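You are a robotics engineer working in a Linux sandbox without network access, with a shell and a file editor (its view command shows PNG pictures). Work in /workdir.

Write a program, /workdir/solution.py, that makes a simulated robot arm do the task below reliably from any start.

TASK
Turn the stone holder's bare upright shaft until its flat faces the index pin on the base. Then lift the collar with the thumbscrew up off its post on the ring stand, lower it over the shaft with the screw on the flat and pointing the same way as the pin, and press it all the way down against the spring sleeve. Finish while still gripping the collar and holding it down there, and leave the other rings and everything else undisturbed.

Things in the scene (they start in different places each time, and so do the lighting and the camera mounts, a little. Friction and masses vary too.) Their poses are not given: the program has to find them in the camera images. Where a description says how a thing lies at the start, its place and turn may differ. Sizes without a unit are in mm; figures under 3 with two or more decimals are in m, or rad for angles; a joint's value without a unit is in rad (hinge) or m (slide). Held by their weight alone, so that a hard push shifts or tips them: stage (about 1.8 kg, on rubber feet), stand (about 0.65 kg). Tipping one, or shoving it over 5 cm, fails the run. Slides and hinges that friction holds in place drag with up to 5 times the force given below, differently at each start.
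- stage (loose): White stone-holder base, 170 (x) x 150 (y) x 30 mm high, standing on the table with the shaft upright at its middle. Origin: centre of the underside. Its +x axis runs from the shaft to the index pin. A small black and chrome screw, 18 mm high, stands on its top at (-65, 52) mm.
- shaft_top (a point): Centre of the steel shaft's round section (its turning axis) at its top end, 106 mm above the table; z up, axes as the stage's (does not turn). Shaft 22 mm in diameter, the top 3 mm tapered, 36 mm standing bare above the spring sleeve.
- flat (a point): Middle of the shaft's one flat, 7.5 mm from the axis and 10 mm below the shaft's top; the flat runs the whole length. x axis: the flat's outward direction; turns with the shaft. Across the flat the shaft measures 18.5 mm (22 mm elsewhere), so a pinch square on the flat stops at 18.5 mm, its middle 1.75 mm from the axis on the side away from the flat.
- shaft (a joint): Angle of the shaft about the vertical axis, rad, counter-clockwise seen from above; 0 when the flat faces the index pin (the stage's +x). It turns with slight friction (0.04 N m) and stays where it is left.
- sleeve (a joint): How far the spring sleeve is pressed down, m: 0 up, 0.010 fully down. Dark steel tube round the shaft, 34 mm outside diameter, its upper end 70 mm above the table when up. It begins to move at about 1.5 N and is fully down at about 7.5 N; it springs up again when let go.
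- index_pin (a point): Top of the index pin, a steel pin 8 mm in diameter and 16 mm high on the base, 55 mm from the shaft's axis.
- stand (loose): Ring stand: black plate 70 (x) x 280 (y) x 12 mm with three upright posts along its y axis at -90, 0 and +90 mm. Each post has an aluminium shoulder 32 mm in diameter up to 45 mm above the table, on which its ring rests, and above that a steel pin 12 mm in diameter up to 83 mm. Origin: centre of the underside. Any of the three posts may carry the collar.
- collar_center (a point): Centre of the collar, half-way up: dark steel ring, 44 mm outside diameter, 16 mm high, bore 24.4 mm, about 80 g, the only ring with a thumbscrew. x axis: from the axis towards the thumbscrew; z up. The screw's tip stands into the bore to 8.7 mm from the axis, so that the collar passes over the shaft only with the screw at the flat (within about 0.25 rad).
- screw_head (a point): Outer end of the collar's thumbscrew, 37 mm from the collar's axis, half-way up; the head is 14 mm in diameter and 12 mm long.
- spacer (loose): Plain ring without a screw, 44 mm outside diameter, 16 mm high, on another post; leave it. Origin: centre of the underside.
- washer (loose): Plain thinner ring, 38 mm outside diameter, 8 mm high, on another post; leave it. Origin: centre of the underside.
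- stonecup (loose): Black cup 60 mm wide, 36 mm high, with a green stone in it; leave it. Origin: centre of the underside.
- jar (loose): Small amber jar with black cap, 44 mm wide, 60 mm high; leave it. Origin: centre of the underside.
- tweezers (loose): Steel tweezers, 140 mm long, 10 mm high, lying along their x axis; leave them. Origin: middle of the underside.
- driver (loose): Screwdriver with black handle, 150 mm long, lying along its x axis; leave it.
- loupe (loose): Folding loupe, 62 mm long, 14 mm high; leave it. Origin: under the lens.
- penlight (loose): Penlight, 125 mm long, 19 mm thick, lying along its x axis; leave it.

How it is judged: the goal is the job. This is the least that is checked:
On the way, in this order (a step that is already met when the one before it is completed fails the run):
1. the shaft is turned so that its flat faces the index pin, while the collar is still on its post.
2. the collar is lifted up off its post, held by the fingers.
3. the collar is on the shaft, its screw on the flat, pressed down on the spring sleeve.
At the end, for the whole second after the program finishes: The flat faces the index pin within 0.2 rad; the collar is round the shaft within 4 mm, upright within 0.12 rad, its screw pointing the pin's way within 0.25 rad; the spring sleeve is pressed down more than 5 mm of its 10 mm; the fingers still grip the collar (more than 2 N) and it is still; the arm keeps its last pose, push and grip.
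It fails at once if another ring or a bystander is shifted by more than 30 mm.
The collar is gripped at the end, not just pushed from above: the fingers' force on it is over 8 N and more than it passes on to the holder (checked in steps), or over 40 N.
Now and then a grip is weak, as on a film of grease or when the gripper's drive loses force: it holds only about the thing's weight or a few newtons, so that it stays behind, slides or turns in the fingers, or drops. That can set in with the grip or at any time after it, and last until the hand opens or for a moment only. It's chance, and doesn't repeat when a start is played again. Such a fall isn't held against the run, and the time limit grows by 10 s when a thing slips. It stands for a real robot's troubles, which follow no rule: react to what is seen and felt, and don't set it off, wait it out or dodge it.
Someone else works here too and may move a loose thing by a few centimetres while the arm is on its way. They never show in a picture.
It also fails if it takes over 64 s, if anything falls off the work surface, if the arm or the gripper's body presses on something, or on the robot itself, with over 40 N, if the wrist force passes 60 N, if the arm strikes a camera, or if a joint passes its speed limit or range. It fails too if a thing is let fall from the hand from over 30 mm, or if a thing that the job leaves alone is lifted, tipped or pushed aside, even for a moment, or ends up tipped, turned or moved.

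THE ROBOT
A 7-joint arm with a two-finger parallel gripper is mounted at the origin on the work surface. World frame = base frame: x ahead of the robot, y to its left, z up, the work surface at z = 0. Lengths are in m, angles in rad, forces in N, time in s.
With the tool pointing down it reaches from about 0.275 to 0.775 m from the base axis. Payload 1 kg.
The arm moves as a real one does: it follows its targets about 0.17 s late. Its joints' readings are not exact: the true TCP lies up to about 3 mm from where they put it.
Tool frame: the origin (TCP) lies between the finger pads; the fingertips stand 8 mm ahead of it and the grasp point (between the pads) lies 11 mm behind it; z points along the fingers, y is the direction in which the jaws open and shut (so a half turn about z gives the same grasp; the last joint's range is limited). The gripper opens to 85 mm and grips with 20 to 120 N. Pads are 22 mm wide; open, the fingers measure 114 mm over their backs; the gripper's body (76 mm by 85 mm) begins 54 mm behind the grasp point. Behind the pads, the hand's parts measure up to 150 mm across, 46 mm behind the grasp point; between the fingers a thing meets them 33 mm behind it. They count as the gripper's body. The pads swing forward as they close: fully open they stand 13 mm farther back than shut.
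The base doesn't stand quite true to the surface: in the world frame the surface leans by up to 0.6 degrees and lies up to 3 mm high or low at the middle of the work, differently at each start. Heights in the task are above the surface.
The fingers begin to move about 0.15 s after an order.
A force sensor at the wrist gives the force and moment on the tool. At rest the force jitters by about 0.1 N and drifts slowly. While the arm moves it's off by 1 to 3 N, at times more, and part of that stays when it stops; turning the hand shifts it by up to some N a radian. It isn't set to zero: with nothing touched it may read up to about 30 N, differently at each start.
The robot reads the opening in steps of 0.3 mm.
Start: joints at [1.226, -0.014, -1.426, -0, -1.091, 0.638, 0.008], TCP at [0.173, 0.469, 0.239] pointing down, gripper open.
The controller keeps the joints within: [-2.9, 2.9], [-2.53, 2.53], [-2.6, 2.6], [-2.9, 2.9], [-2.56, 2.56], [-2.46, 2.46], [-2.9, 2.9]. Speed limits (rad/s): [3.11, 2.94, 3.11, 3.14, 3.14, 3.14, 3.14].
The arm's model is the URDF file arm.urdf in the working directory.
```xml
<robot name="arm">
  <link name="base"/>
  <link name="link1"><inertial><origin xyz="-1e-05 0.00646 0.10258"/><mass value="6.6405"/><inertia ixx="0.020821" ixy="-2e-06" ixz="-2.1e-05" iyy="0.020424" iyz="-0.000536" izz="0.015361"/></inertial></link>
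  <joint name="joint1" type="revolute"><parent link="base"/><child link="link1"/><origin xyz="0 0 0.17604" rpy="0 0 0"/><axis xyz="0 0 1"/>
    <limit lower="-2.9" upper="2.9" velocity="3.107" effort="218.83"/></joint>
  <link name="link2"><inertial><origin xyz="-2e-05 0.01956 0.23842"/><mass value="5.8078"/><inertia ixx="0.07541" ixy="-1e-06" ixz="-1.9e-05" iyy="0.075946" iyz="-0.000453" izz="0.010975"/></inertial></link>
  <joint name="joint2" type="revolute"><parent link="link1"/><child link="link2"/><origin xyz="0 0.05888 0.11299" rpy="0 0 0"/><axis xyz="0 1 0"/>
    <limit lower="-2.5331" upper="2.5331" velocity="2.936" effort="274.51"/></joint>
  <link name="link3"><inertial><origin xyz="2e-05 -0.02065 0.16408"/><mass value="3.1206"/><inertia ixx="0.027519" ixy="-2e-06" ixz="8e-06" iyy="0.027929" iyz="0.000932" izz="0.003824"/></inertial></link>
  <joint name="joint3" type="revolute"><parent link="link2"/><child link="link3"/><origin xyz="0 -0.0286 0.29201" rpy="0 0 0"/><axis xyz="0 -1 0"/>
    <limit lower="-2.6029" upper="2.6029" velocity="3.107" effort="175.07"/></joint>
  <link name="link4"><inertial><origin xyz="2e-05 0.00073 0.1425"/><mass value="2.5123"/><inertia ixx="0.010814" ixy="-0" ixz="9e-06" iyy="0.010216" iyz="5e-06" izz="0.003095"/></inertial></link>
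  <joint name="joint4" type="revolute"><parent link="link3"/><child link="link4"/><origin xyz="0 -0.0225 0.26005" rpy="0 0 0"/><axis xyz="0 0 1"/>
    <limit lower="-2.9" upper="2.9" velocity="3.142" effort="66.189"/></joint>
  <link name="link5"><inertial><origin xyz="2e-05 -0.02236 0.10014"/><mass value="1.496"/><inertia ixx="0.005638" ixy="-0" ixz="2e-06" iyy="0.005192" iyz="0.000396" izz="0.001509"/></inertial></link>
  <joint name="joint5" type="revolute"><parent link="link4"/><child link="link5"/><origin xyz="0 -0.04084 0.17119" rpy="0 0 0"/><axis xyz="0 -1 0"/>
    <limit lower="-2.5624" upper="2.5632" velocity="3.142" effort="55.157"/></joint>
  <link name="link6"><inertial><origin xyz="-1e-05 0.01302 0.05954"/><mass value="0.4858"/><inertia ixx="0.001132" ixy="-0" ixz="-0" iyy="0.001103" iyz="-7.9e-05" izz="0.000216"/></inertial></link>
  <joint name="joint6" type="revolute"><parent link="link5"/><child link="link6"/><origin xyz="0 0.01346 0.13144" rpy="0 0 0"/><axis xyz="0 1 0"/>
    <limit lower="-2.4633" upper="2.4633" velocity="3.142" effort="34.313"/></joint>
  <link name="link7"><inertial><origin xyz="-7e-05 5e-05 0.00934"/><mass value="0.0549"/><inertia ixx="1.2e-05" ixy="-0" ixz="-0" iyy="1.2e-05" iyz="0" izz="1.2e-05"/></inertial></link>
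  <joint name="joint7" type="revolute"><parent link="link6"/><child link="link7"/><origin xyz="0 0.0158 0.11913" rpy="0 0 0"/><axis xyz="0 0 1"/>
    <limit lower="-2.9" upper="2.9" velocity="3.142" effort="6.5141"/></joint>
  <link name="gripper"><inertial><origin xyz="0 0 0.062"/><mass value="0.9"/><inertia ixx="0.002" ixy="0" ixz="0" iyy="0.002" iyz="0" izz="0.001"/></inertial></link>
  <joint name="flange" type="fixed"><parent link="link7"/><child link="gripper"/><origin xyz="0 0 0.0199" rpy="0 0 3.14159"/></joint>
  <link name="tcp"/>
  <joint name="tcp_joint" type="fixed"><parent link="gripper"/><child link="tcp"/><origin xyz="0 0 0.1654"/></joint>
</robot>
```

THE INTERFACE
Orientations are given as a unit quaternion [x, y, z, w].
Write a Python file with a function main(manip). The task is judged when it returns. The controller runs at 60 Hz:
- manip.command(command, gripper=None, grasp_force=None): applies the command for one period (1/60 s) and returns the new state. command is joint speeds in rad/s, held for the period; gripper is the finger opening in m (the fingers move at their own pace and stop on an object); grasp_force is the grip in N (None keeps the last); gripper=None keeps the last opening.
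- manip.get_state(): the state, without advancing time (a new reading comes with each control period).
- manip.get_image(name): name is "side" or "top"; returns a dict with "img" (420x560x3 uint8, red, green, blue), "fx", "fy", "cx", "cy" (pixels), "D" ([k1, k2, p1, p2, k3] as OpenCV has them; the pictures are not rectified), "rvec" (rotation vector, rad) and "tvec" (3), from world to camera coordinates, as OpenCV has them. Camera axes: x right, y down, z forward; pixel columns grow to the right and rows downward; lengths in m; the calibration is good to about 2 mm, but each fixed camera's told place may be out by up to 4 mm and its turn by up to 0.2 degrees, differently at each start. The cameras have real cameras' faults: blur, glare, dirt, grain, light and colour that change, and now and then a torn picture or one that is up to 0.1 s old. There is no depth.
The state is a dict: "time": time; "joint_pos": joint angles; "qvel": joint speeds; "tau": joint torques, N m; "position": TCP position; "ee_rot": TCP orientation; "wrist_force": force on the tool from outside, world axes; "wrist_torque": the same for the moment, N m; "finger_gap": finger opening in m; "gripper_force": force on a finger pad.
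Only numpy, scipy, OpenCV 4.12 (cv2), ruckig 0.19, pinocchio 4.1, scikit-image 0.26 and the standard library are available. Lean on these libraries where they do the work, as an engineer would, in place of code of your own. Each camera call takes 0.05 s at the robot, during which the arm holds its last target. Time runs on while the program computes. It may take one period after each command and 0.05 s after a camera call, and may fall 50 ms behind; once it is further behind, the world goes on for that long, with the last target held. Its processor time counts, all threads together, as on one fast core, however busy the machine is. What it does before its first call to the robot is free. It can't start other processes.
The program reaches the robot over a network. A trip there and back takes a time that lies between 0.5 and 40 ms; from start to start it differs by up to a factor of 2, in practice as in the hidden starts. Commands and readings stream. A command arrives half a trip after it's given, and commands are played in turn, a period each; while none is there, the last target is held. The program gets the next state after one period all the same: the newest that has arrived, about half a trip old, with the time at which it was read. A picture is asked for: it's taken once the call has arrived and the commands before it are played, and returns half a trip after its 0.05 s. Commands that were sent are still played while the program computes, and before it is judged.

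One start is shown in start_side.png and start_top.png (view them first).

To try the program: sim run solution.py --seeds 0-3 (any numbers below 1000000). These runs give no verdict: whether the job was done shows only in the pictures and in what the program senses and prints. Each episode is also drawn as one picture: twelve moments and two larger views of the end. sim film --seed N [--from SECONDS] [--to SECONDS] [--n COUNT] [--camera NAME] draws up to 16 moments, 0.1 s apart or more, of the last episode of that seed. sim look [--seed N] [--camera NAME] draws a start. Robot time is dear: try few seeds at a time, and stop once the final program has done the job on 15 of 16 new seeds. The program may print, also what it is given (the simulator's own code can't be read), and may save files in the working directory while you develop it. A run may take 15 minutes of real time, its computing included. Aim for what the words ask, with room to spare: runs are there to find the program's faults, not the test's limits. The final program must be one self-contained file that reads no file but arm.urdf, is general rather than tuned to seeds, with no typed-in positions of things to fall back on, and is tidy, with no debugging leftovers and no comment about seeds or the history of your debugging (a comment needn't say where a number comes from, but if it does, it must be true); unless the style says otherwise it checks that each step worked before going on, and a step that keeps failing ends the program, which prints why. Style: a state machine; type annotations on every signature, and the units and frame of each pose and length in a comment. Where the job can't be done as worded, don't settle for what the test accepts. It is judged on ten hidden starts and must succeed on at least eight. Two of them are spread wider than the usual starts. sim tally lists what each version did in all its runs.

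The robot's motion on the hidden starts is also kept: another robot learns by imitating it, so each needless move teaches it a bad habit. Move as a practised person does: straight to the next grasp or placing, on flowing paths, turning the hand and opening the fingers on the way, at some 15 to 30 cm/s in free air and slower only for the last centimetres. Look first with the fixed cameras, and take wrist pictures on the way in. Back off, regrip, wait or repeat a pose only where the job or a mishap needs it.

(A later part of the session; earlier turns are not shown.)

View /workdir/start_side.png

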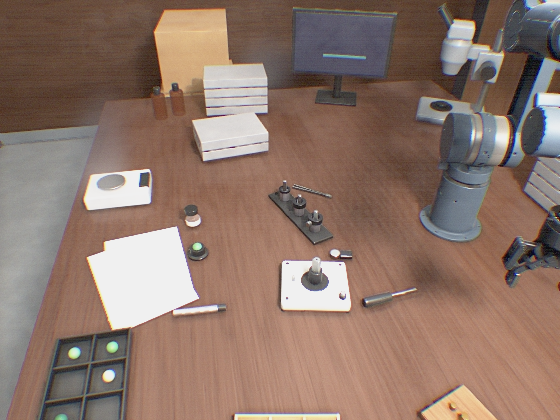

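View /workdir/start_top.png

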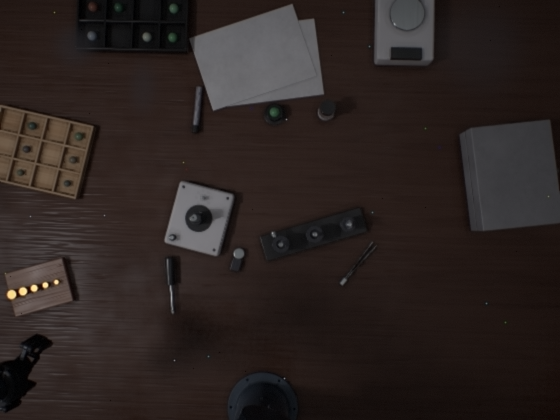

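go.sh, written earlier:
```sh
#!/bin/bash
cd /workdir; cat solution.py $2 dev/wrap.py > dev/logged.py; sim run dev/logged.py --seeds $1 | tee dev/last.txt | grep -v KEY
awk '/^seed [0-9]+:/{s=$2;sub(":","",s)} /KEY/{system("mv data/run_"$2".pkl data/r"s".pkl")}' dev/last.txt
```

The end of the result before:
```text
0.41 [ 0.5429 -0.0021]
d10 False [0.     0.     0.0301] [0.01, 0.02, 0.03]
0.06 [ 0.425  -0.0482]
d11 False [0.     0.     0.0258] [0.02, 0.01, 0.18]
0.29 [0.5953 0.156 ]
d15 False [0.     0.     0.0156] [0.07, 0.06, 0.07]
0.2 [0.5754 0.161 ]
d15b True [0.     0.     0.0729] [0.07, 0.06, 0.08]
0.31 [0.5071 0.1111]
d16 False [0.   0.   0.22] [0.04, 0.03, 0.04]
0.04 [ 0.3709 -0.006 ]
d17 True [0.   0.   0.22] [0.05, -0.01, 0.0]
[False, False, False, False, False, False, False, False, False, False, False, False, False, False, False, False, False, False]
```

```bash
cd /workdir; PYTHONPATH=dev python - <<'E'
from ed import *
between("        post, at_shaft =","            self.collar_z = place[2]",'''        post = posts(stand)[self.home]
        at_post, at_shaft = np.linalg.norm(lost_at - post) < 0.06, np.linalg.norm(lost_at - self.axis) < 0.03
        rough, shine = search_screw(views, post[None], SHOULDER_Z)
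        place = search_fallen(self.first_top, top, stage, stand, lost_at)
        self.skew = 0.0
        if at_post and (shine > 0.12 or place is None):
            self.collar, self.collar_z = collar_on_post(views, stand, rough, 0.004), SHOULDER_Z
        elif at_shaft and (place is None or place[2] < STAGE_Z) and on_sleeve(side, stage + self.stage.side_error):
            self.collar = collar_on_sleeve([top, side.shifted(self.stage.side_error[:2])], stage)
            self.collar_z = SLEEVE_Z
        elif place is not None:
''')
rep('''        elif at_shaft and self.collar_z != CAUGHT_Z:
            self.collar, self.collar_z = stage.copy(), CAUGHT_Z''','''        elif at_shaft:  # not made out: feel for it at the shaft's end, then on the sleeve
            self.collar, self.collar_z = stage.copy(), SLEEVE_Z if self.collar_z == CAUGHT_Z else CAUGHT_Z''')
rep("-0.22, 0.22)]","-0.25, 0.25)]")
save()
E
cat > dev/t10.py <<'E'
from t8 import *
E=[]
truth={0:1.21,1:.76,2:1.1,3:1.19,4:1.09,5:.6,6:1.4,7:.77,8:1.26,9:1.1,10:1.01,11:.56,12:.75,13:.59,14:1.06,15:.95,16:1.02,17:.66}
for s,t in truth.items():
    L,P=pickle.load(open(f'data/r{s}.pkl','rb'));E.append((view(P[:3]),P[6][4]['stage'],t))
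for s in 'd10 d11 d15 d16 d17 r13'.split():
    L,P=pickle.load(open(f'data/{s}.pkl','rb'));i=[k for k,p in enumerate(P) if k>6 and p[1]=='top'][0];E.append((view(P[i:i+3]),P[i][4]['stage'],0.))
n=len(E)
for s,T,a in pickle.load(open('data/ends.pkl','rb')):
    if s>=18: E.append((View(T.image,T.matrix,T.distortion,T.rvec,T.tvec,T.clear),a,1.44 if s==18 else 1.0))
src=open('solution.py').read()
def ev(name,*reps):
    s=src
    for a,b in reps: assert a in s,a; s=s.replace(a,b)
    g={'__name__':'solution'};exec(s,g);e=[]
    for T,a,t in E:
        o=(gaussian_filter1d(g['flat_evidence'](T,a),.12/FLAT_STEP,mode='wrap')+.002)*np.exp(1.5*np.minimum(np.cos(FLAT_YAWS-a[2]),0));e.append(wrap(FLAT_YAWS[o.argmax()]-a[2]-t))
    e=abs(np.array(e));print(name,'labelled bad',(e[:n]>.45).sum(),'mean',e[:n][e[:n]<.45].mean().round(3),'looks bad',(e[n:]>.65).sum(),e[18:n].round(2))
ev('base')
ev('ramp',("0.004 * spots","0.04 * spots"))
ev('shade loose',("0.22, 0.22","0.08, 0.08"))
ev('shade tight',("0.22, 0.22","0.5, 0.5"))
ev('R11',("< 12.5","< 11"))
ev('R10',("< 12.5","< 10"))
ev('end8',("section(8.6, 5.9)","section(8.0, 5.3)"))
ev('end8 R11',("section(8.6, 5.9)","section(8.0, 5.3)"),("< 12.5","< 11"))
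ev('end8.3 5',("section(8.6, 5.9)","section(8.3, 5.0)"))
ev('end8 loose',("section(8.6, 5.9)","section(8.0, 5.3)"),("0.22, 0.22","0.08, 0.08"))
ev('kap',("6.5 * (np","14 * (np"))
ev('kap end8',("6.5 * (np","14 * (np"),("section(8.6, 5.9)","section(8.0, 5.3)"))
E
OMP_NUM_THREADS=1 python dev/t10.py
```

```bash
cd /workdir; (dev/go.sh 17 dev/f_hover.py; dev/go.sh 18 dev/f_thr.py) | cut -c1-175 | grep -v _shaft
```

```text
base labelled bad 1 mean 0.082 looks bad 3 [0.06 0.04 0.08 0.03 0.27 0.09]
ramp labelled bad 1 mean 0.084 looks bad 3 [0.06 0.04 0.08 0.03 0.27 0.09]
shade loose labelled bad 1 mean 0.082 looks bad 4 [0.06 0.04 0.08 0.03 0.27 0.09]
shade tight labelled bad 1 mean 0.089 looks bad 2 [0.06 0.04 0.08 0.03 0.3  0.09]
R11 labelled bad 1 mean 0.086 looks bad 1 [0.06 0.01 0.06 0.03 0.3  0.09]
R10 labelled bad 1 mean 0.081 looks bad 2 [0.04 0.01 0.03 0.03 0.3  0.06]
end8 labelled bad 1 mean 0.085 looks bad 4 [0.06 0.04 0.08 0.03 0.3  0.09]
end8 R11 labelled bad 1 mean 0.077 looks bad 3 [0.06 0.01 0.03 0.03 0.3  0.09]
end8.3 5 labelled bad 1 mean 0.083 looks bad 4 [0.04 0.01 0.13 0.   0.3  0.06]
end8 loose labelled bad 1 mean 0.086 looks bad 5 [0.06 0.04 0.08 0.03 0.3  0.09]
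kap labelled bad 1 mean 0.086 looks bad 2 [0.01 0.04 0.03 0.   0.25 0.06]
kap end8 labelled bad 1 mean 0.081 looks bad 2 [0.02 0.04 0.   0.   0.25 0.09]
```

```text
seed 17: ran (29.99 s, 0.93 s of it while the program computed)
  peaks (forces smoothed over 0.04 s; joint_speed as a share of its limit): {'wrist_N': 19.34, 'joint_speed': 0.34}
  printed:
      0.0 survey        w 85.3 Fxy 0 Fz 0..0 flat 0.41 p 0.34 back 0.023 off [ 2.34 -3.09] Tz 0.000 stage [583.8   59.99  -0.09]
    The collar slipped out of the fingers.
     12.6 carry_collar  w 37.4 Fxy 1 Fz -2..10 z 73.9 Fz -0.3 in_hand [-0.93  0.   -0.  ] collar [ 627.5  -242.74   -0.22] err [  43.28 -302.79] stage [583.8   59.99]
     14.7 find_collar   w 63.9 Fxy 2 Fz -2..1 z 182.0 Fz -0.2 in_hand [-0.93  0.   -0.  ] collar [ 626.3 -243.7   -0.2] err [-279.97 -179.81] cz 0.045
     20.7 carry_collar  w 44.0 Fxy 3 Fz -3..11 z 137.1 Fz -0.2 in_hand [-0.97  0.    0.  ] collar [ 626.3 -243.7   -0.2] err [ 3.51 -7.86] stage [583.8   59.99]
    The collar slipped out of the fingers.
     21.1 thread_collar w 38.7 Fxy 1 Fz -0..1 z 131.3 Fz 0.3 in_hand [-0.97  0.    0.  ] collar [ 626.3 -243.7   -0.2] err [-0.08 -0.92]
     22.8 find_collar   w 63.9 Fxy 2 Fz -1..2 z 180.0 Fz 0.4 in_hand [-0.97  0.    0.  ] collar [583.8   59.99  -0.34] err [-259.22  -22.84] cz 0.07
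     28.7 press_collar  w 44.5 Fxy 6 Fz 1..19 z 70.1 Fz 19.1 in_hand [-0.62  0.    0.  ] collar [583.8   59.99  -0.34] err [0.47 0.11]
    Done: the collar is held down on the shaft.
seed 17 drawn, picture: /workdir/pics/film_32_17.png
1 run
seed 18: ran (26.61 s, 1.05 s of it while the program computed)
  peaks (forces smoothed over 0.04 s; joint_speed as a share of its limit): {'wrist_N': 18.2, 'joint_speed': 0.55}; upsets: ['stage was moved 35 mm at 2.4 s']
  printed:
      0.0 survey        w 85.3 Fxy 0 Fz 0..0 flat -0.39 p 0.30 back 0.081 off [-4.96 -2.07] Tz 0.000 stage [515.93 201.48  -0.29]
     16.3 carry_collar  w 44.3 Fxy 3 Fz -3..13 z 139.7 Fz 0.2 in_hand [-0.59  0.    0.  ] collar [625.27  -6.96   0.85] err [ 7.22 -6.72] stage [546.07 217.95]
    The collar slipped out of the fingers.
     17.8 thread_collar w 38.7 Fxy 3 Fz -0..2 z 101.0 Fz 1.3 in_hand [-0.59  0.    0.  ] collar [625.27  -6.96   0.85] err [1.19 0.47]
     19.6 find_collar   w 63.9 Fxy 3 Fz -1..2 z 181.3 Fz 0.8 in_hand [-0.59  0.    0.  ] collar [546.07 217.95  -0.08] err [-236.12  -90.16] cz 0.07
     25.3 press_collar  w 44.2 Fxy 3 Fz 1..18 z 70.1 Fz 18.2 in_hand [-0.62  0.    0.  ] collar [546.07 217.95  -0.08] err [0.69 0.57]
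    Done: the collar is held down on the shaft.
seed 18 drawn, picture: /workdir/pics/film_33_18.png
1 run
```

```bash
cd /workdir; sed -i 's/np.hypot(\*spots.T) < 12.5/np.hypot(*spots.T) < 11/; s/6.5 \* (np.cos/12 * (np.cos/' solution.py; cat > dev/v6.py <<'E'
from t8 import *
ims=[]
for s in sys.argv[1:]:
    L,P=pickle.load(open(f'data/{s}.pkl','rb'))
    i=[k for k,p in enumerate(P) if p[0]=='find_collar' and p[1]=='top'][-3];j=P[i][4]
    T,S=view(P[i:i+3]),view(P[i+3:i+6]).shifted(j['se'][:2]);c=collar_on_sleeve([T,S],j['stage']);print(c-j['stage'])
    ims+=[crop(V,placed(COLLAR,c,SLEEVE_Z),24,24,7,only=o) for V in(T,S) for o in (['x'],['screw'])]
sheet(ims,4)
E
python dev/v6.py d17 r17 r18
```

View /workdir/z.png

```text
[0.   0.   0.25]
[ 0.    0.   -0.25]
[0.    0.    0.217]
```

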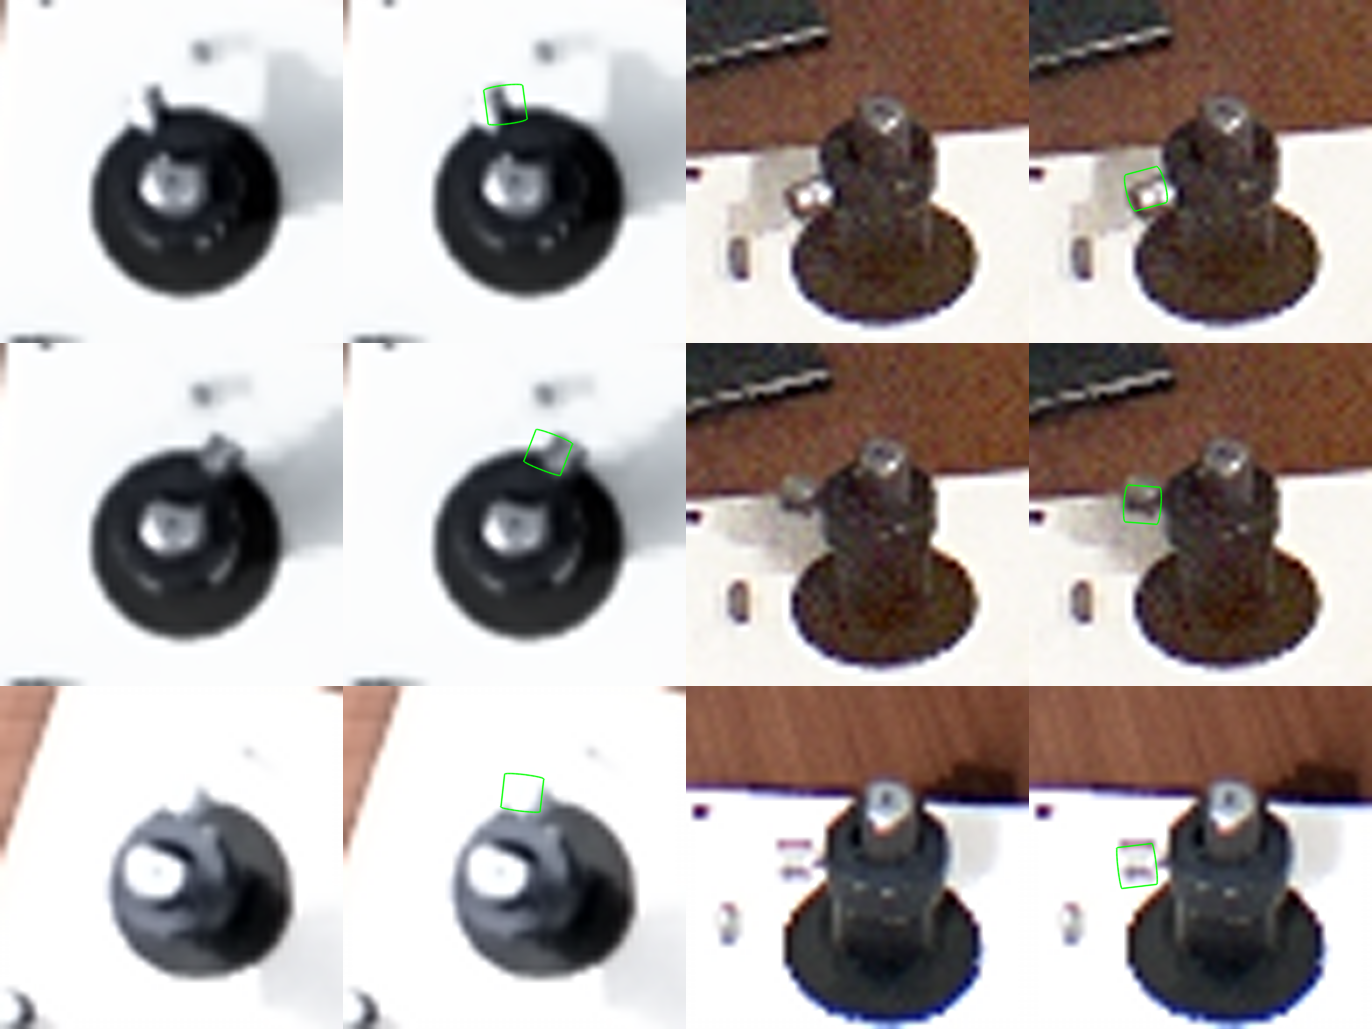

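```bash
cd /workdir; PYTHONPATH=dev python - <<'E'
from ed import *
rep("for turn in (-0.2, 0.0, 0.2)]","for turn in (-0.25, 0.0, 0.25)]");rep("-0.25, 0.25)]\n\n","-0.42, 0.42)]\n\n")
rep("robot, start, width = self.robot, self.hand_on_stage(), self.robot.width","robot, start, widths = self.robot, self.hand_on_stage(), [self.robot.width]")
rep("+ np.pi / 2), spin)\n","+ np.pi / 2), spin)\n                widths.append(robot.width)\n")
rep("if abs(robot.width - width) < 0.0005:","if np.ptp([*widths, robot.width]) < 0.00065:")
save()
E
cat > dev/t11.py <<'E'
from t8 import *
for s in range(19):
    L,P=pickle.load(open(f'data/r{s}.pkl','rb'));T,S=view(P[:3]),view(P[3:6]);o=[]
    for body,key,tags in((STAGE,'stage',('turn_shaft','carry_collar')),(STAND,'stand',('reach_collar',))):
        th=Thing('x',body,P[6][4][key],T,S);o.append(f'{key} q0 {th.quality:.2f} qt {fit_body(T,body,th.pose)[1]:.2f}')
        for tag in tags:
            ps=[p for p in P if p[0]==tag]
            if not ps: continue
            V=view(ps[-1:]);true=ps[-1][4][key];q=fit_body(V,body,true+th.side_error)[1]
            th.pose=true+[.02,-.025,.05];r=th.locate(V);o.append(f'{q/th.quality:.2f} '+('None' if r is None else str(((r-true)*[1e3,1e3,1]).round(1)[:2])))
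    w=np.array([r[14]+PAD_GIVE*r[15] for t,r in L if t=='turn_shaft' and r[16]<.01][:70]);print(s,*o,'ptp',round(np.ptp(w)*1e3,2),sep=' | ')
E
OMP_NUM_THREADS=1 python dev/t11.py
for s in $(seq 300 379); do f=$(sim look --seed $s --camera top | awk '{print $2}'); mv $f looks/top_$s.png; done
cat > dev/t12.py <<'E'
from t8 import *
d=pickle.load(open(f'data/s2.pkl','rb'));R=[]
for f in sorted(glob.glob('looks/top_*.png'))+['start_top.png']:
    T=mkview(View,d['top'],cv2.imread(f)[...,::-1])
    a,ea=fit_body(T,STAGE,pin_side(T,search_stage(T)));b,eb=fit_body(T,STAND,search_stand(T))
    c0,sc=search_screw([T],posts(b),SHOULDER_Z);fl=wrap(FLAT_YAWS[flat_evidence(T,a).argmax()]-a[2])
    R.append([a[2],ea,b[2],eb,wrap(c0[2]-b[2]),sc,fl])
    if abs(a[2])>.6 or ea<.6 or eb<.33 or abs(R[-1][4])>.55 or sc<.17 or not .2<fl<1.7: print(f,np.round(R[-1],2))
print(len(R),np.min(R,0),np.max(R,0))
E
OMP_NUM_THREADS=1 python dev/t12.py
```

```bash
cd /workdir; wc -l solution.py; awk 'length>120{print FILENAME": "FNR": "length}' solution.py; sed -n '/^PERIOD = /,/^    def regrip_shaft/p' solution.py
```

```bash
cd /workdir; sed -n '/^    def regrip_shaft/,$p' solution.py
```

```text
0 | stage q0 0.79 qt 0.78 | 1.00 [-0.2 -0.3] | 1.00 [-0.1  0.2] | stand q0 0.69 qt 0.57 | 0.98 [-0.2  0. ] | ptp | 0.04
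1 | stage q0 0.70 qt 0.80 | 0.98 [-0.3 -1.5] | 0.95 [-0.1  0.5] | stand q0 0.62 qt 0.67 | 0.99 [-0. -0.] | ptp | 0.26
2 | stage q0 0.80 qt 0.84 | 1.02 [0.  0.3] | 1.00 [0.  0.4] | stand q0 0.73 qt 0.58 | 1.01 [ 0.1 -0.4] | ptp | 0.26
3 | stage q0 0.79 qt 0.82 | 1.00 [-0.2 -0.5] | 0.97 [0.1 0.5] | stand q0 0.75 qt 0.66 | 0.96 [0.1 0.5] | ptp | 0.27
4 | stage q0 0.73 qt 0.80 | 0.98 [-0.2 -0.5] | 0.94 [-0.1 -0.3] | stand q0 0.53 qt 0.67 | 0.81 [-0.3  0.2] | ptp | 0.04
5 | stage q0 0.80 qt 0.84 | 0.98 [ 0.2 -0.2] | 0.99 [0.2 0.3] | stand q0 0.69 qt 0.61 | 0.98 [-0.  -0.5] | ptp | 0.03
6 | stage q0 0.72 qt 0.79 | 0.96 [ 0.2 -0.7] | 0.98 [ 0.3 -0.4] | stand q0 0.58 qt 0.55 | 1.03 [ 0.7 -0.4] | ptp | 0.04
7 | stage q0 0.80 qt 0.83 | 1.02 [-0.1 -0.8] | 0.99 [-0.  -0.2] | stand q0 0.69 qt 0.69 | 1.07 [-0.1 -0.8] | ptp | 0.05
8 | stage q0 0.75 qt 0.79 | 1.02 [-0.6 -0.3] | 0.99 [-0.3 -0.2] | stand q0 0.64 qt 0.67 | 1.12 [-0.2 -1. ] | ptp | 0.04
9 | stage q0 0.77 qt 0.82 | 1.02 [ 0.  -1.1] | 1.00 [-0.1 -1.1] | stand q0 0.69 qt 0.53 | 1.01 [-0.3 -0.4] | ptp | 0.07
10 | stage q0 0.76 qt 0.85 | 0.95 [0.1 0.3] | 0.98 [0.1 0.4] | stand q0 0.71 qt 0.65 | 0.96 [ 0.1 -0.4] | ptp | 0.06
11 | stage q0 0.84 qt 0.79 | 0.99 [-0.2 -0.3] | 0.95 [-0.1 -0.3] | stand q0 0.68 qt 0.52 | 1.05 [0.6 0.4] | ptp | 0.06
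12 | stage q0 0.68 qt 0.77 | 1.05 [-0.1 -0.7] | 1.04 [-0.2 -0.5] | stand q0 0.52 qt 0.64 | 1.16 [ 0.  -0.5] | ptp | 0.08
13 | stage q0 0.79 qt 0.84 | 0.98 [0.1 0.1] | 0.98 [-0.2 -0.4] | stand q0 0.73 qt 0.57 | 1.00 [-0.3 -0.2] | ptp | 0.02
14 | stage q0 0.80 qt 0.84 | 1.00 [-0.5 -1. ] | 0.97 [-0.6 -0.5] | stand q0 0.72 qt 0.62 | 0.97 [0.4 0.1] | ptp | 0.03
15 | stage q0 0.78 qt 0.86 | 0.94 [-0.2 -0.2] | 0.96 [-0.2 -0. ] | stand q0 0.61 qt 0.67 | 0.97 [-0.4  0.9] | ptp | 0.03
16 | stage q0 0.78 qt 0.83 | 0.97 [-0.1 -0.8] | stand q0 0.69 qt 0.64 | 0.99 [-0.1 -0.8] | ptp | 0.04
17 | stage q0 0.76 qt 0.86 | 0.98 [-0.1 -0.5] | 0.98 [ 0. -0.] | stand q0 0.54 qt 0.69 | 0.86 [-0.2 -0.8] | ptp | 1.36
18 | stage q0 0.82 qt 0.81 | 1.00 [-0.2 -0.8] | 0.99 [-0.2 -0.7] | stand q0 0.54 qt 0.67 | 1.00 [ 0.1 -0.1] | ptp | 0.03
looks/top_18.png [-0.29  0.84  0.52  0.65  0.38  0.21  3.01]
looks/top_310.png [ 0.15  0.81 -0.21  0.53 -0.08  0.41 -2.45]
looks/top_317.png [ 0.23  0.77  0.36  0.66 -0.25  0.44 -1.38]
looks/top_322.png [-0.15  0.8   0.13  0.67  0.18  0.41 -1.95]
looks/top_334.png [-0.12  0.82 -0.21  0.58 -0.19  0.48 -3.12]
looks/top_348.png [ 0.11  0.8  -0.22  0.48  0.03  0.14  1.15]
looks/top_56.png [ 0.2   0.84 -0.22  0.67  0.38  0.48  2.94]
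129 [-0.3343  0.7118 -0.6255  0.4019 -0.4367  0.1429 -3.1236] [0.3564 0.859  0.7724 0.6885 0.5078 0.7334 3.0149]
```

```text
1215 solution.py
solution.py: 181: 122
solution.py: 506: 121
solution.py: 884: 121
PERIOD = 1 / 60  # s
TRAVEL_SPEED, NEAR_SPEED = 0.24, 0.11  # m/s along each axis
ARM_LAG = 0.18  # s
WRIST_RANGE = 2.7  # rad of the last joint that are used either way
SENSOR_RISE = 0.185  # m from the TCP up to the point that the wrist's moments refer to
PAD_GIVE = 3.3e-5  # m by which the finger gap reads short per N of grip


class Robot:
    """The arm, hand and cameras, with the tool always pointing down."""

    def __init__(self, manip: Any) -> None:
        self.manip = manip
        self.model = pin.buildModelFromUrdf("arm.urdf")
        self.data, self.tcp = self.model.createData(), self.model.getFrameId("tcp")
        self.planner, self.leg, self.point = Ruckig(4, PERIOD), InputParameter(4), OutputParameter(4)
        self.leg.synchronization = Synchronization.Phase
        self.leg.max_acceleration, self.leg.max_jerk = [0.9, 0.9, 0.9, 6.0], [8.0, 8.0, 8.0, 50.0]
        self.state = manip.get_state()
        self.joints = np.array(self.state["joint_pos"])  # as commanded, rad
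        pin.framesForwardKinematics(self.model, self.data, self.joints)
        tcp = self.data.oMf[self.tcp]
        self.target = np.array([*tcp.translation, pin.rpy.matrixToRpy(tcp.rotation)[2]])  # commanded hand pose
        self.opening, self.grip = 0.085, 20.0  # as commanded; m, N
        self.readings: deque[Array] = deque(maxlen=8)
        self.zero = np.zeros(6)

    @property
    def position(self) -> Array:
        """The TCP as the joints read, m, world."""
        return np.array(self.state["position"])

    @property
    def wrench(self) -> Array:
        """Force (N) and moment (N m) on the tool since the last tare, world axes."""
        return np.mean(list(self.readings)[-3:], 0) - self.zero

    @property
    def width(self) -> float:
        """Width (m) of what is between the pads."""
        return self.state["finger_gap"] + PAD_GIVE * self.state["gripper_force"]

    def contact(self, loaded: Array, below: float) -> Array:
        """Where (x, y; m from the TCP, world axes) an upward push acted on the level `below` m under
        the TCP, given the wrist's raw reading `loaded` at the time."""
        force, moment = np.split(loaded - self.zero, 2)
        return (np.array([-moment[1], moment[0]]) - (SENSOR_RISE + below) * force[:2]) / max(force[2], 1.0)

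    def tare(self) -> None:
        """Takes the latest wrist readings as zero."""
        self.zero = np.mean(self.readings, 0)

    def step(self, target: Array) -> None:
        """Commands the hand pose `target` for one period."""
        joints, turn = self.joints.copy(), pin.rpy.rpyToMatrix(np.pi, 0.0, target[3])
        freedom = np.diag([1, 1, 1, 1e-3, 1, 1, 1])  # the forearm's roll is not needed
        for _ in range(2):
            jacobian = pin.computeFrameJacobian(self.model, self.data, joints, self.tcp, pin.LOCAL_WORLD_ALIGNED)
            tcp = self.data.oMf[self.tcp]
            error = np.r_[target[:3] - tcp.translation, pin.log3(turn @ tcp.rotation.T)]
            joints += freedom @ jacobian.T @ np.linalg.solve(jacobian @ freedom @ jacobian.T + 1e-7 * np.eye(6), error)
        speeds = (joints - self.joints) / PERIOD
        if np.any(np.abs(joints) > self.model.upperPositionLimit - 0.03) or np.abs(speeds).max() > 2.8:
            raise Failure("the hand cannot reach its target")
        self.state = self.manip.command(speeds, self.opening, self.grip)
        self.joints, self.target = joints, np.array(target)
        self.readings.append(np.r_[self.state["wrist_force"], self.state["wrist_torque"]])

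    def drive(self, velocity: Array) -> None:
        """Moves the hand's target for one period at (x, y, z in m/s, yaw in rad/s; world)."""
        self.step(self.target + PERIOD * np.asarray(velocity))

    def hold(self, seconds: float) -> None:
        """Keeps the hand's target."""
        for _ in range(round(seconds / PERIOD)):
            self.step(self.target)

    def move(self, goal: Array, speed: float = TRAVEL_SPEED, blend: float = 0.0,
             unless: Callable[[], bool] | None = None) -> bool:
        """Moves towards the hand pose `goal` at `speed` m/s, handing over to the next move `blend` m
        short of it. Hands over at once, and returns False, if `unless` comes true."""
        self.leg.current_position, self.leg.target_position = self.target, goal
        self.leg.max_velocity = [speed, speed, speed, 1.6]
        while True:
            result = self.planner.update(self.leg, self.point)
            self.point.pass_to_input(self.leg)
            self.step(np.array(self.point.new_position))
            if unless is not None and unless():
                return False
            if result != Result.Working or np.linalg.norm(self.target[:3] - goal[:3]) < blend:
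                return True

    def rise(self, z: float, speed: float = TRAVEL_SPEED, blend: float = 0.0) -> None:
        """Moves straight to the height z (m, world), as `move` does."""
        self.move(np.array([*self.target[:2], z, self.target[3]]), speed, blend)

    def recoil(self, z: float) -> None:
        """Reverses an interrupted descent without braking first, up to the height z (m, world)."""
        self.leg.current_velocity, self.leg.current_acceleration = [0.0, 0.0, NEAR_SPEED, 0.0], [0.0] * 4
        self.rise(z)

    def give(self, slack: float) -> Array:
        """Horizontal velocity (m/s, world) that yields to the wrist force beyond `slack` N."""
        force = self.wrench[:2]
        return np.clip(0.0012 * (force - np.clip(force, -slack, slack)), -0.02, 0.02)

    def comply(self, velocity: Array, spin: float) -> None:
        """Moves for one period at `velocity` (x, y; m/s, world) and `spin` (rad/s) while holding something
        that stands on the table: yields sideways and leans on it lightly, so that it is not lifted. The
        target also drifts to where the hand is, which keeps the servos from winding up."""
        lean = np.clip(0.0005 * (self.wrench[2] - 9.0), -0.02, 0.02)
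        drift = 3.0 * (self.position + [*(ARM_LAG * velocity), 0] - self.target[:3])
        self.drive([*(drift + [*(velocity + self.give(0.7)), lean]), spin])

    def release(self, opening: float) -> None:
        """Opens the fingers to `opening` m and waits until they have let go."""
        free = min(self.width + 0.006, opening - 0.001)
        self.opening = opening
        for _ in range(60):
            if self.state["finger_gap"] > free:
                return
            self.step(self.target)
        raise Failure("the fingers do not open")

    def grasp_yaw(self, place: Array, yaw: float, then: float = 0.0) -> float:
        """The half turn of `yaw` nearest the hand's that the last joint allows at `place` (x, y; m, world),
        also after turning on by `then` (all rad)."""
        options = yaw + np.pi * np.arange(-3, 4)
        twist = options - bearing(place)
        excess = np.maximum(np.maximum(abs(twist), abs(twist + then)) - WRIST_RANGE, 0)
        return float(options[np.argmin(abs(options - self.target[3]) + 100 * excess)])

    def look(self, camera: str, frames: int = 1) -> View:
        """The median of some pictures from one camera, with the arm masked out."""
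        shots = [self.manip.get_image(camera) for _ in range(frames)]
        shot = shots[0]
        image = np.sort([s["img"] for s in shots], 0)[frames // 2] if frames > 1 else shot["img"]
        view = View(image.astype(np.float32),
                    np.array([[shot["fx"], 0, shot["cx"]], [0, shot["fy"], shot["cy"]], [0, 0, 1]]),
                    *(np.array(shot[key], float) for key in ("D", "rvec", "tvec")),
                    np.ones(image.shape[:2], np.uint8))
        for block in self._blocks():
            cv2.fillConvexPoly(view.clear, cv2.convexHull(view.project(block).clip(-999, 1999).astype(np.int32)), 0)
        return view

    def _blocks(self) -> list[Array]:
        """Corners (m, world) of boxes that enclose the fingers, the hand and the links."""
        pin.framesForwardKinematics(self.model, self.data, np.array(self.state["joint_pos"]))
        tcp, cube = self.data.oMf[self.tcp], np.mgrid[-1:2:2, -1:2:2, -1:2:2].reshape(3, -1).T
        pad = self.state["finger_gap"] / 2
        hand = [cube * [0.012, 0.008, 0.022] + [0, side * (pad + 0.008), -0.015] for side in (-1, 1)]
        hand += [cube * [0.02, 0.07, 0.03] + [0, 0, -0.07], cube * [0.04, 0.04, 0.11] + [0, 0, -0.19]]
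        joints = [frame.translation for frame in self.data.oMi][2:7]
        return ([block @ tcp.rotation.T + tcp.translation for block in hand]
                + [np.vstack([a + 0.07 * cube, b + 0.07 * cube]) for a, b in zip(joints, joints[1:])])


class State(Enum):
    SURVEY = auto()
    REACH_SHAFT = auto()
    PINCH_SHAFT = auto()
    TURN_SHAFT = auto()
    REACH_COLLAR = auto()
    GRASP_COLLAR = auto()
    CARRY_COLLAR = auto()
    THREAD_COLLAR = auto()
    PRESS_COLLAR = auto()
    DONE = auto()
    # Only when a check has failed:
    REGRIP_SHAFT = auto()
    REGRIP_COLLAR = auto()
    RETURN_COLLAR = auto()
    FIND_COLLAR = auto()


# Heights of the TCP, m, world.
CLEAR_Z = 0.135  # the fingertips, or a held collar, pass over everything
OVER_POST_Z = 0.108  # the open fingers pass over the stand's posts
PINCH_Z = 0.088  # on the bare shaft, clear of the sleeve
GRASP_RISE = 0.009  # m, TCP above the collar's underside: keeps the shaft's end off the palm when it is fully down
CAUGHT_Z = SHAFT_Z - 0.008  # m, underside of a collar that hangs on the shaft's end
LIGHT_GRIP, FIRM_GRIP = 25.0, 60.0  # N
SHAFT_OPENING, COLLAR_OPENING, NARROW_OPENING = 0.044, 0.064, 0.055  # m
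SEATED_FORCE = 11.0  # N, well over the sleeve's spring
MAX_TRIES = 8  # of any one state


class Job:
    """The state machine. Each state is the method of the same name, which returns the next state."""

    def __init__(self, robot: Robot) -> None:
        self.robot = robot
        self.stage: Thing
        self.stand: Thing
        self.shaft: ShaftBelief
        self.first_top: View
        self.home = 0  # the collar's post
        self.collar = np.zeros(3)  # its planar pose where it rests, as the top camera has it
        self.collar_z = SHOULDER_Z  # its underside there, m, world
        self.skew = 0.0  # the hand's turn from the screw's direction for gripping it, rad
        self.in_hand = np.zeros(3)  # its place (m) and yaw (rad) from the hand's planar pose, once gripped
        self.hang = GRASP_RISE  # its underside below the TCP, m
        self.refusals = 0  # how often it has not gone over the shaft in this grip

    def run(self) -> None:
        """Steps through the states until the job is done."""
        state, visits = State.SURVEY, Counter()
        while state is not State.DONE:
            visits[state] += 1
            if visits[state] > MAX_TRIES:
                raise Failure(f"{state.name} did not lead on in {MAX_TRIES} tries")
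            state = getattr(self, state.name.lower())()

    # Places and checks

    @property
    def axis(self) -> Array:
        """Where the arm finds the shaft's axis (x, y; m, world)."""
        return self.stage.pose[:2] + self.shaft.offset

    @property
    def collar_place(self) -> Array:
        """Where the arm finds the resting collar (x, y; m, world). The offset was felt at the shaft; at
        the stand, part of the change in the cameras' disagreement along x is put down to the top one."""
        drift = 0.4 * (self.stand.side_error[0] - self.stage.side_error[0]) * (self.collar_z == SHOULDER_Z)
        return self.collar[:2] + self.shaft.offset + [np.clip(drift, -0.002, 0.002), 0]

    @property
    def holding(self) -> bool:
        """Whether the fingers are closed on something as wide as the collar."""
        return abs(self.robot.width - 2 * COLLAR_RADIUS) < 0.004

    def hand_on_stage(self) -> Array:
        """The hand's planar pose, its place counted from the stage's middle as seen (m, world axes)."""
        return np.array([*(self.robot.position[:2] - self.stage.pose[:2]), self.robot.target[3]])

    def pinch_pose(self, z: float) -> Array:
        """Hand pose at height z (m) for a pinch square on the flat."""
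        flat = self.shaft.flat
        place = self.axis - (SHAFT_RADIUS - FLAT_OFFSET) / 2 * heading(flat)
        return np.array([*place, z, self.robot.grasp_yaw(place, flat + np.pi / 2, wrap(self.stage.pose[2] - flat))])

    def grasp_pose(self, z: float) -> Array:
        """Hand pose at height z (m) for gripping the collar, its screw between the fingers."""
        place = self.collar_place
        then = wrap(self.stage.pose[2] - self.collar[2]) - (bearing(self.axis) - bearing(place))
        return np.array([*place, z, self.robot.grasp_yaw(place, self.collar[2] + self.skew, then)])

    def placing_pose(self, place: Array, yaw: float, z: float) -> Array:
        """Hand pose at height z that holds the collar at `place` (m, world), its screw towards `yaw` rad."""
        hand_yaw = bearing(place) + wrap(yaw - self.in_hand[2] - bearing(place))
        return np.array([*(place - turned(self.in_hand[:2], hand_yaw)), z, hand_yaw])

    def thread_pose(self, z: float) -> Array:
        """Hand pose at height z (m) that centres the held collar on the shaft, its screw towards the pin."""
        return self.placing_pose(self.axis, self.stage.pose[2], z)

    def check(self, thing: Thing, noise: float) -> None:
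        """Looks from the side, and updates a thing's pose if two looks show it more than `noise` m away."""
        moved = False
        for frames in (1, 1, 3, 3):
            pose = thing.locate(self.robot.look("side", frames))
            if pose is None:
                continue
            if thing.distance(pose) < noise:
                return
            if moved:
                thing.pose = pose
                return
            moved = True
        raise Failure(f"the {thing.name} can no longer be made out")

    def check_stage(self) -> None:
        """Follows the stage if it has been moved."""
        self.check(self.stage, 0.0012)

    def check_stand(self) -> None:
        """Follows the stand, and the collar on it, if it has been moved."""
        was = self.stand.pose
        self.check(self.stand, 0.0025)
        turn = self.stand.pose[2] - was[2]
        self.collar = np.array([*(self.stand.pose[:2] + turned(self.collar[:2] - was[:2], turn)), self.collar[2] + turn])

    # Moves shared by the states

    def approach(self, goal: Callable[[], Array], look: Callable[[], None]) -> None:
        """Travels to the hand pose `goal` and looks; follows it if the look has moved it."""
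        for _ in range(MAX_TRIES):
            self.robot.move(goal())
            look()
            if np.linalg.norm(goal()[:2] - self.robot.target[:2]) < 0.004:
                return
        raise Failure("the hand's goal keeps moving")

    def descend(self, goal: Array, wary: bool = False) -> bool:
        """Lowers the open hand to the hand pose `goal`, the last part slowly if `wary`.
        Goes back up and returns False if it meets anything."""
        robot = self.robot
        robot.tare()

        def met() -> bool:
            return bool(np.linalg.norm(robot.wrench[:3]) > 8.0)

        legs = [(goal + [0, 0, 0.035, 0], 0.08, 0.005), (goal, 0.035, 0.0)] if wary else [(goal, NEAR_SPEED, 0.0)]
        if all(robot.move(*leg, unless=met) for leg in legs if leg[0][2] < robot.target[2]):
            return True
        print("The open hand met something on its way down.")
        robot.recoil(CLEAR_Z)
        return False

    def squeeze(self, force: float) -> None:
        """Closes the fingers slowly on the shaft until a pad feels `force` N, or they have missed it."""
        robot = self.robot
        while robot.state["gripper_force"] < force and robot.opening > 0.008:
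            robot.opening -= 0.022 * PERIOD
            robot.step(robot.target)

    def settle(self, seconds: float) -> None:
        """Yields to the gripped shaft while the arm comes to rest."""
        for _ in range(round(seconds / PERIOD)):
            self.robot.comply(np.zeros(2), 0.0)

    def lower(self, goal: Array, heights: Sequence[float], speeds: Sequence[float], force: float) -> Array:
        """Lowers the held collar towards the hand pose `goal`, yielding sideways, at `speeds` (m/s) by
        `heights` (m, world), until it is there, is lost, or is pushed back with `force` N.
        Returns rows of the TCP's height (m, world) and the upward force (N) on the way."""
        robot, sink = self.robot, 0.0
        aside, trace = (goal - robot.target) * [1, 1, 0, 1], [(robot.position[2], robot.wrench[2])]
        while robot.position[2] > goal[2] and robot.wrench[2] < force and self.holding:
            if robot.target[2] < goal[2] - 0.02:
                raise Failure("the arm does not follow its target down")
            sink = min(sink + 0.6 * PERIOD, np.interp(robot.target[2], heights, speeds))
            across = np.clip(10 * aside, -0.8, 0.8)
            robot.drive(across + [*robot.give(2.5), -sink, 0])
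            aside -= across * PERIOD
            trace.append((robot.position[2], robot.wrench[2]))
        return np.array(trace)

    def stand_back(self) -> None:
        """Draws the open hand in towards the base, out of both cameras' way."""
        robot = self.robot
        robot.opening = COLLAR_OPENING
        if robot.target[2] < CLEAR_Z - 0.01:
            robot.rise(CLEAR_Z + 0.01, blend=0.015)
        direction = bearing(robot.target)
        robot.move(np.array([*(0.32 * heading(direction)), 0.18, robot.target[3]]))

    # States

    def survey(self) -> State:
        """Finds the stage, the flat, the stand and the collar while the arm is out of the way."""
        top, side = self.robot.look("top", 3), self.robot.look("side", 3)
        try:
            self.stage = Thing("stage", STAGE, pin_side(top, search_stage(top)), top, side)
            self.stand = Thing("stand", STAND, search_stand(top), top, side)
        except Failure as failure:
            print(f"Looking again: {failure}.")
            return State.SURVEY
        views = [top, side.shifted(self.stand.side_error[:2])]
        rough, shine = search_screw(views, posts(self.stand.pose), SHOULDER_Z)
        if shine < 0.05:
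            print("Looking again: no ring shows a thumbscrew.")
            return State.SURVEY
        self.first_top, self.collar_z, self.skew = top, SHOULDER_Z, 0.0
        self.home = int(np.hypot(*(posts(self.stand.pose) - rough[:2]).T).argmin())
        self.collar = collar_on_post(views, self.stand.pose, rough, 0.001)
        odds = gaussian_filter1d(flat_evidence(top, self.stage.pose), 0.12 / FLAT_STEP, mode="wrap") + 0.002
        short_turns_first = np.exp(1.5 * np.minimum(np.cos(FLAT_YAWS - self.stage.pose[2]), 0))
        # Both cameras are a little out. The side one is trusted most across its line of sight, along x.
        by_top, by_side = -camera_error(top), self.stage.side_error[:2] - camera_error(side)
        self.shaft = ShaftBelief(odds * short_turns_first, by_top * [0.3, 0.65] + by_side * [0.55, 0.15])
        return State.REACH_SHAFT

    def reach_shaft(self) -> State:
        """Brings the open fingers down round the shaft."""
        self.robot.opening, self.robot.grip = SHAFT_OPENING, LIGHT_GRIP
        self.approach(lambda: self.pinch_pose(CLEAR_Z), self.check_stage)
        return State.PINCH_SHAFT if self.descend(self.pinch_pose(PINCH_Z)) else State.REACH_SHAFT

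    def pinch_shaft(self) -> State:
        """Closes on the shaft, centring the hand on it, and learns from the pinch how the flat lies."""
        robot = self.robot
        robot.opening = min(robot.opening, 0.036)
        robot.hold(0.15)
        robot.tare()
        self.squeeze(1.0)
        jaws, shift = heading(robot.target[3] + np.pi / 2), (robot.width - 0.019) / 2
        if shift > 0.0012:  # one pad has touched first: centre the hand before closing further
            robot.opening = robot.state["finger_gap"] - 0.001
            ticks = int(shift / (0.03 * PERIOD)) + 1
            velocity = np.sign(robot.wrench[:2] @ jaws) * jaws * shift / (ticks * PERIOD)
            for _ in range(ticks):
                robot.drive([*velocity, 0, 0])
        self.squeeze(0.7 * LIGHT_GRIP)
        robot.opening = 0.008
        self.settle(0.1)
        twist = robot.wrench[5]
        self.settle(0.1)
        if not 0.0175 < robot.width < 0.0235:
            print("The pinch missed the shaft.")
            robot.release(SHAFT_OPENING)
            self.stand_back()
            return State.SURVEY
        self.shaft.pinched(self.hand_on_stage(), robot.width, (twist + robot.wrench[5]) / 2)
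        on_flat = robot.width < 0.0213 and self.shaft.chance(self.shaft.flat, 0.6) > 0.6
        return State.TURN_SHAFT if on_flat else State.REGRIP_SHAFT

    def turn_shaft(self) -> State:
        """Turns the flat to the pin. A pinch that keeps its width has not slipped."""
        robot, start, widths = self.robot, self.hand_on_stage(), [self.robot.width]
        angle = wrap(self.stage.pose[2] - self.shaft.flat)
        if abs(robot.target[3] + angle - bearing(self.axis)) > WRIST_RANGE + 0.1:
            return State.REGRIP_SHAFT
        if abs(angle) > 0.04:
            lever, rate, done = robot.position[:2] - self.axis, 0.0, 0.0
            while done < abs(angle):
                ease = np.clip(1.6 - np.hypot(*robot.wrench[:2]) / 10, 0.25, 1)
                rate = min(rate + 5 * PERIOD, 1.1 * ease, np.sqrt(8 * (abs(angle) - done)) + 0.02)
                done += rate * PERIOD
                spin = np.sign(angle) * rate
                robot.comply(spin * turned(lever, np.sign(angle) * done + np.pi / 2), spin)
                widths.append(robot.width)
            self.settle(0.2)
            self.check_stage()
            self.settle(0.05)
            if np.ptp([*widths, robot.width]) < 0.00065:
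                self.shaft.carried(start, self.hand_on_stage())
            else:
                print("The shaft turned in the fingers.")
                self.shaft.slipped(angle, self.hand_on_stage(), robot.width)
        if self.shaft.chance(self.stage.pose[2], 0.13) < 0.88:
            return State.REGRIP_SHAFT
        robot.release(COLLAR_OPENING)
        robot.rise(CLEAR_Z + 0.005, blend=0.012)
        return State.REACH_COLLAR

    def regrip_shaft(self) -> State:
```

```text
    def regrip_shaft(self) -> State:
        """Squares the jaws to where the flat is now believed to be."""
        self.robot.release(0.034)
        self.robot.move(self.pinch_pose(PINCH_Z), NEAR_SPEED)
        self.robot.opening = 0.028
        self.shaft.rotate(0.0, 0.04)
        return State.PINCH_SHAFT

    def reach_collar(self) -> State:
        """Brings the open fingers down round the collar."""
        on_post = self.collar_z == SHOULDER_Z
        self.robot.opening = COLLAR_OPENING if on_post else NARROW_OPENING
        if on_post:
            self.approach(lambda: self.grasp_pose(OVER_POST_Z), self.check_stand)
        else:
            self.robot.move(self.grasp_pose(CLEAR_Z))
        down = self.descend(self.grasp_pose(self.collar_z + GRASP_RISE), wary=not on_post)
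        return State.GRASP_COLLAR if down else State.FIND_COLLAR

    def grasp_collar(self) -> State:
        """Closes on the collar and notes how it sits in the hand."""
        robot = self.robot
        robot.opening, robot.grip = NARROW_OPENING, LIGHT_GRIP
        for _ in range(50):
            robot.opening = max(robot.opening - 0.04 * PERIOD, 0.03)
            robot.step(robot.target)
            if robot.state["gripper_force"] > 0.7 * LIGHT_GRIP:
                break
        robot.opening = 0.03
        if not self.holding:
            print("The fingers did not close on the collar.")
            robot.release(COLLAR_OPENING)
            return State.FIND_COLLAR
        yaw = robot.target[3]
        along = (self.collar_place - robot.position[:2]) @ heading(yaw)
        self.in_hand = np.array([along, 0.0, wrap(self.collar[2] - yaw)])
        self.hang, self.refusals = robot.position[2] - self.collar_z, 0
        return State.PRESS_COLLAR if self.collar_z == SLEEVE_Z else State.CARRY_COLLAR

    def carry_collar(self) -> State:
        """Lifts the collar clear and brings it over the shaft."""
        robot = self.robot
        lift = robot.target.copy()
        lift[:3] = *(lift[:2] + 0.003 * heading(self.collar[2])), CLEAR_Z  # keeps the screw's tip off the post

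        def lost() -> bool:
            return not self.holding

        # Tightening swings the pads forward, so it waits until the hand is on its way up.
        robot.move(lift, NEAR_SPEED, unless=lambda: robot.position[2] > self.collar_z + self.hang + 0.001)
        robot.grip = FIRM_GRIP
        if robot.move(lift, NEAR_SPEED, 0.015, lost) and robot.move(self.thread_pose(CLEAR_Z), unless=lost):
            self.approach(lambda: self.thread_pose(CLEAR_Z), self.check_stage)
            robot.tare()
            return State.THREAD_COLLAR
        print("The collar slipped out of the fingers.")
        return State.FIND_COLLAR

    def thread_collar(self) -> State:
        """Lowers the collar over the shaft's end. If it lands on the end, the moment tells which way to go."""
        robot, rim = self.robot, SHAFT_Z + self.hang
        goal = self.thread_pose(rim - 0.017)
        for _ in range(3):
            self.lower(goal, rim + np.array([-0.018, -0.010, 0.002, 0.012]), (0.045, 0.022, 0.022, 0.05), 8.0)
            if not self.holding:
                print("The collar slipped out of the fingers.")
                return State.FIND_COLLAR
            if robot.position[2] <= goal[2]:
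                return State.PRESS_COLLAR
            robot.hold(0.15)
            if robot.wrench[2] > 6.0:
                break
            goal[:2] = robot.position[:2]  # the taper has guided it in
        print("The collar did not go over the shaft.")
        self.refusals += 1
        loaded = np.mean(robot.readings, 0)
        robot.rise(max(robot.position[2], rim) + 0.008, NEAR_SPEED)
        robot.hold(0.3)
        robot.tare()
        contact = robot.contact(loaded, self.hang) - turned(self.in_hand[:2], robot.target[3])
        self.in_hand[:2] -= 0.003 * heading(bearing(contact) - robot.target[3])
        if self.refusals >= 4:
            return State.RETURN_COLLAR
        self.approach(lambda: self.thread_pose(robot.target[2]), self.check_stage)
        return State.THREAD_COLLAR

    def press_collar(self) -> State:
        """Presses the collar down. It is seated if the spring's rising force ends in a firm stop."""
        robot, seat = self.robot, SLEEVE_Z - SLEEVE_TRAVEL + self.hang
        robot.grip = FIRM_GRIP
        goal = np.array([*robot.target[:2], seat - 0.009, self.thread_pose(seat)[3]])
        heights, forces = self.lower(goal, (seat + 0.003, seat + 0.018), (0.011, 0.045), SEATED_FORCE).T
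        robot.rise(max(robot.target[2], robot.position[2] - 0.0025))
        robot.hold(0.3)
        if not self.holding:
            print("The collar slipped out of the fingers.")
            return State.FIND_COLLAR
        early, late = np.interp([0.0075, 0.002], np.minimum.accumulate(heights)[::-1] - robot.position[2],
                                gaussian_filter1d(forces, 1.5)[::-1])
        sprung = late > 4.7 and late - early > 1.5
        if sprung and robot.wrench[2] > 0.85 * SEATED_FORCE and robot.state["gripper_force"] > 0.75 * FIRM_GRIP:
            return State.DONE
        print("The collar is not held firmly down.")
        return State.REGRIP_COLLAR

    def regrip_collar(self) -> State:
        """Lets the sleeve up and takes a fresh grip on the collar where it rests on it."""
        robot, z = self.robot, SLEEVE_Z + GRASP_RISE
        while robot.target[2] < z and robot.wrench[2] > 1.0:
            robot.drive([0, 0, 0.03, 0])
        robot.release(NARROW_OPENING)
        robot.rise(z, NEAR_SPEED)
        robot.tare()
        self.collar = np.array([*self.stage.pose[:2], robot.target[3] + self.in_hand[2]])
        self.collar_z = SLEEVE_Z
        return State.GRASP_COLLAR

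    def return_collar(self) -> State:
        """Puts the collar back on its post, where it lies level again, and starts afresh."""
        robot = self.robot

        def over_post(z: float = CLEAR_Z) -> Array:
            place = posts(self.stand.pose)[self.home] + self.shaft.offset + 0.001 * heading(self.stand.pose[2])
            return self.placing_pose(place, self.stand.pose[2], z)

        self.in_hand[:2] = 0.0
        robot.rise(CLEAR_Z, blend=0.005)
        self.approach(over_post, self.check_stand)
        robot.tare()
        self.lower(over_post(SHOULDER_Z + self.hang + 0.006), (0.105, 0.125), (0.03, 0.08), 5.0)
        if self.holding and robot.position[2] > POST_Z + self.hang - 0.01:
            raise Failure("the collar goes neither over the shaft nor back on its post")
        robot.release(COLLAR_OPENING)
        self.stand_back()
        return State.SURVEY

    def find_collar(self) -> State:
        """Looks for a lost collar: on its post, on the shaft, or lying where it has fallen."""
        lost_at, last_yaw = self.robot.position[:2], self.robot.target[3] + self.in_hand[2]
        self.stand_back()
        self.check_stage()
        self.check_stand()
        top, side = self.robot.look("top", 3), self.robot.look("side", 3)
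        side_error = (self.stage.side_error + self.stand.side_error)[:2] / 2
        views = [top, side.shifted(side_error)]
        stage, stand = self.stage.pose, self.stand.pose
        post = posts(stand)[self.home]
        at_post, at_shaft = np.linalg.norm(lost_at - post) < 0.06, np.linalg.norm(lost_at - self.axis) < 0.03
        rough, shine = search_screw(views, post[None], SHOULDER_Z)
        place = search_fallen(self.first_top, top, stage, stand, lost_at)
        self.skew = 0.0
        if at_post and (shine > 0.12 or place is None):
            self.collar, self.collar_z = collar_on_post(views, stand, rough, 0.004), SHOULDER_Z
        elif at_shaft and (place is None or place[2] < STAGE_Z) and on_sleeve(side, stage + self.stage.side_error):
            self.collar = collar_on_sleeve([top, side.shifted(self.stage.side_error[:2])], stage)
            self.collar_z = SLEEVE_Z
        elif place is not None:
            self.collar_z = place[2]
            shift = (stage + self.stage.side_error - self.stage.first_pose)[:2] * (self.collar_z > STAGE_Z)
            befores = [self.first_top, self.stage.first_view.shifted(side_error)]
            ground = placed(STAGE_BODY, stage) + placed(STAND_BODY, stand)
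            self.collar = fallen_pose(befores, views, place, ground, shift, last_yaw)
            self.skew = roomiest_skew(top, self.collar, self.collar_z, np.vstack([stage[:2], posts(stand)]))
        elif at_shaft:  # not made out: feel for it at the shaft's end, then on the sleeve
            self.collar, self.collar_z = stage.copy(), SLEEVE_Z if self.collar_z == CAUGHT_Z else CAUGHT_Z
        else:
            raise Failure("the lost collar was not found")
        return State.REACH_COLLAR


def main(manip: Any) -> None:
    """Does the job, or prints why it could not be done."""
    try:
        Job(Robot(manip)).run()
        print("Done: the collar is held down on the shaft.")
    except Failure as failure:
        print(f"Stopped: {failure}.")
```

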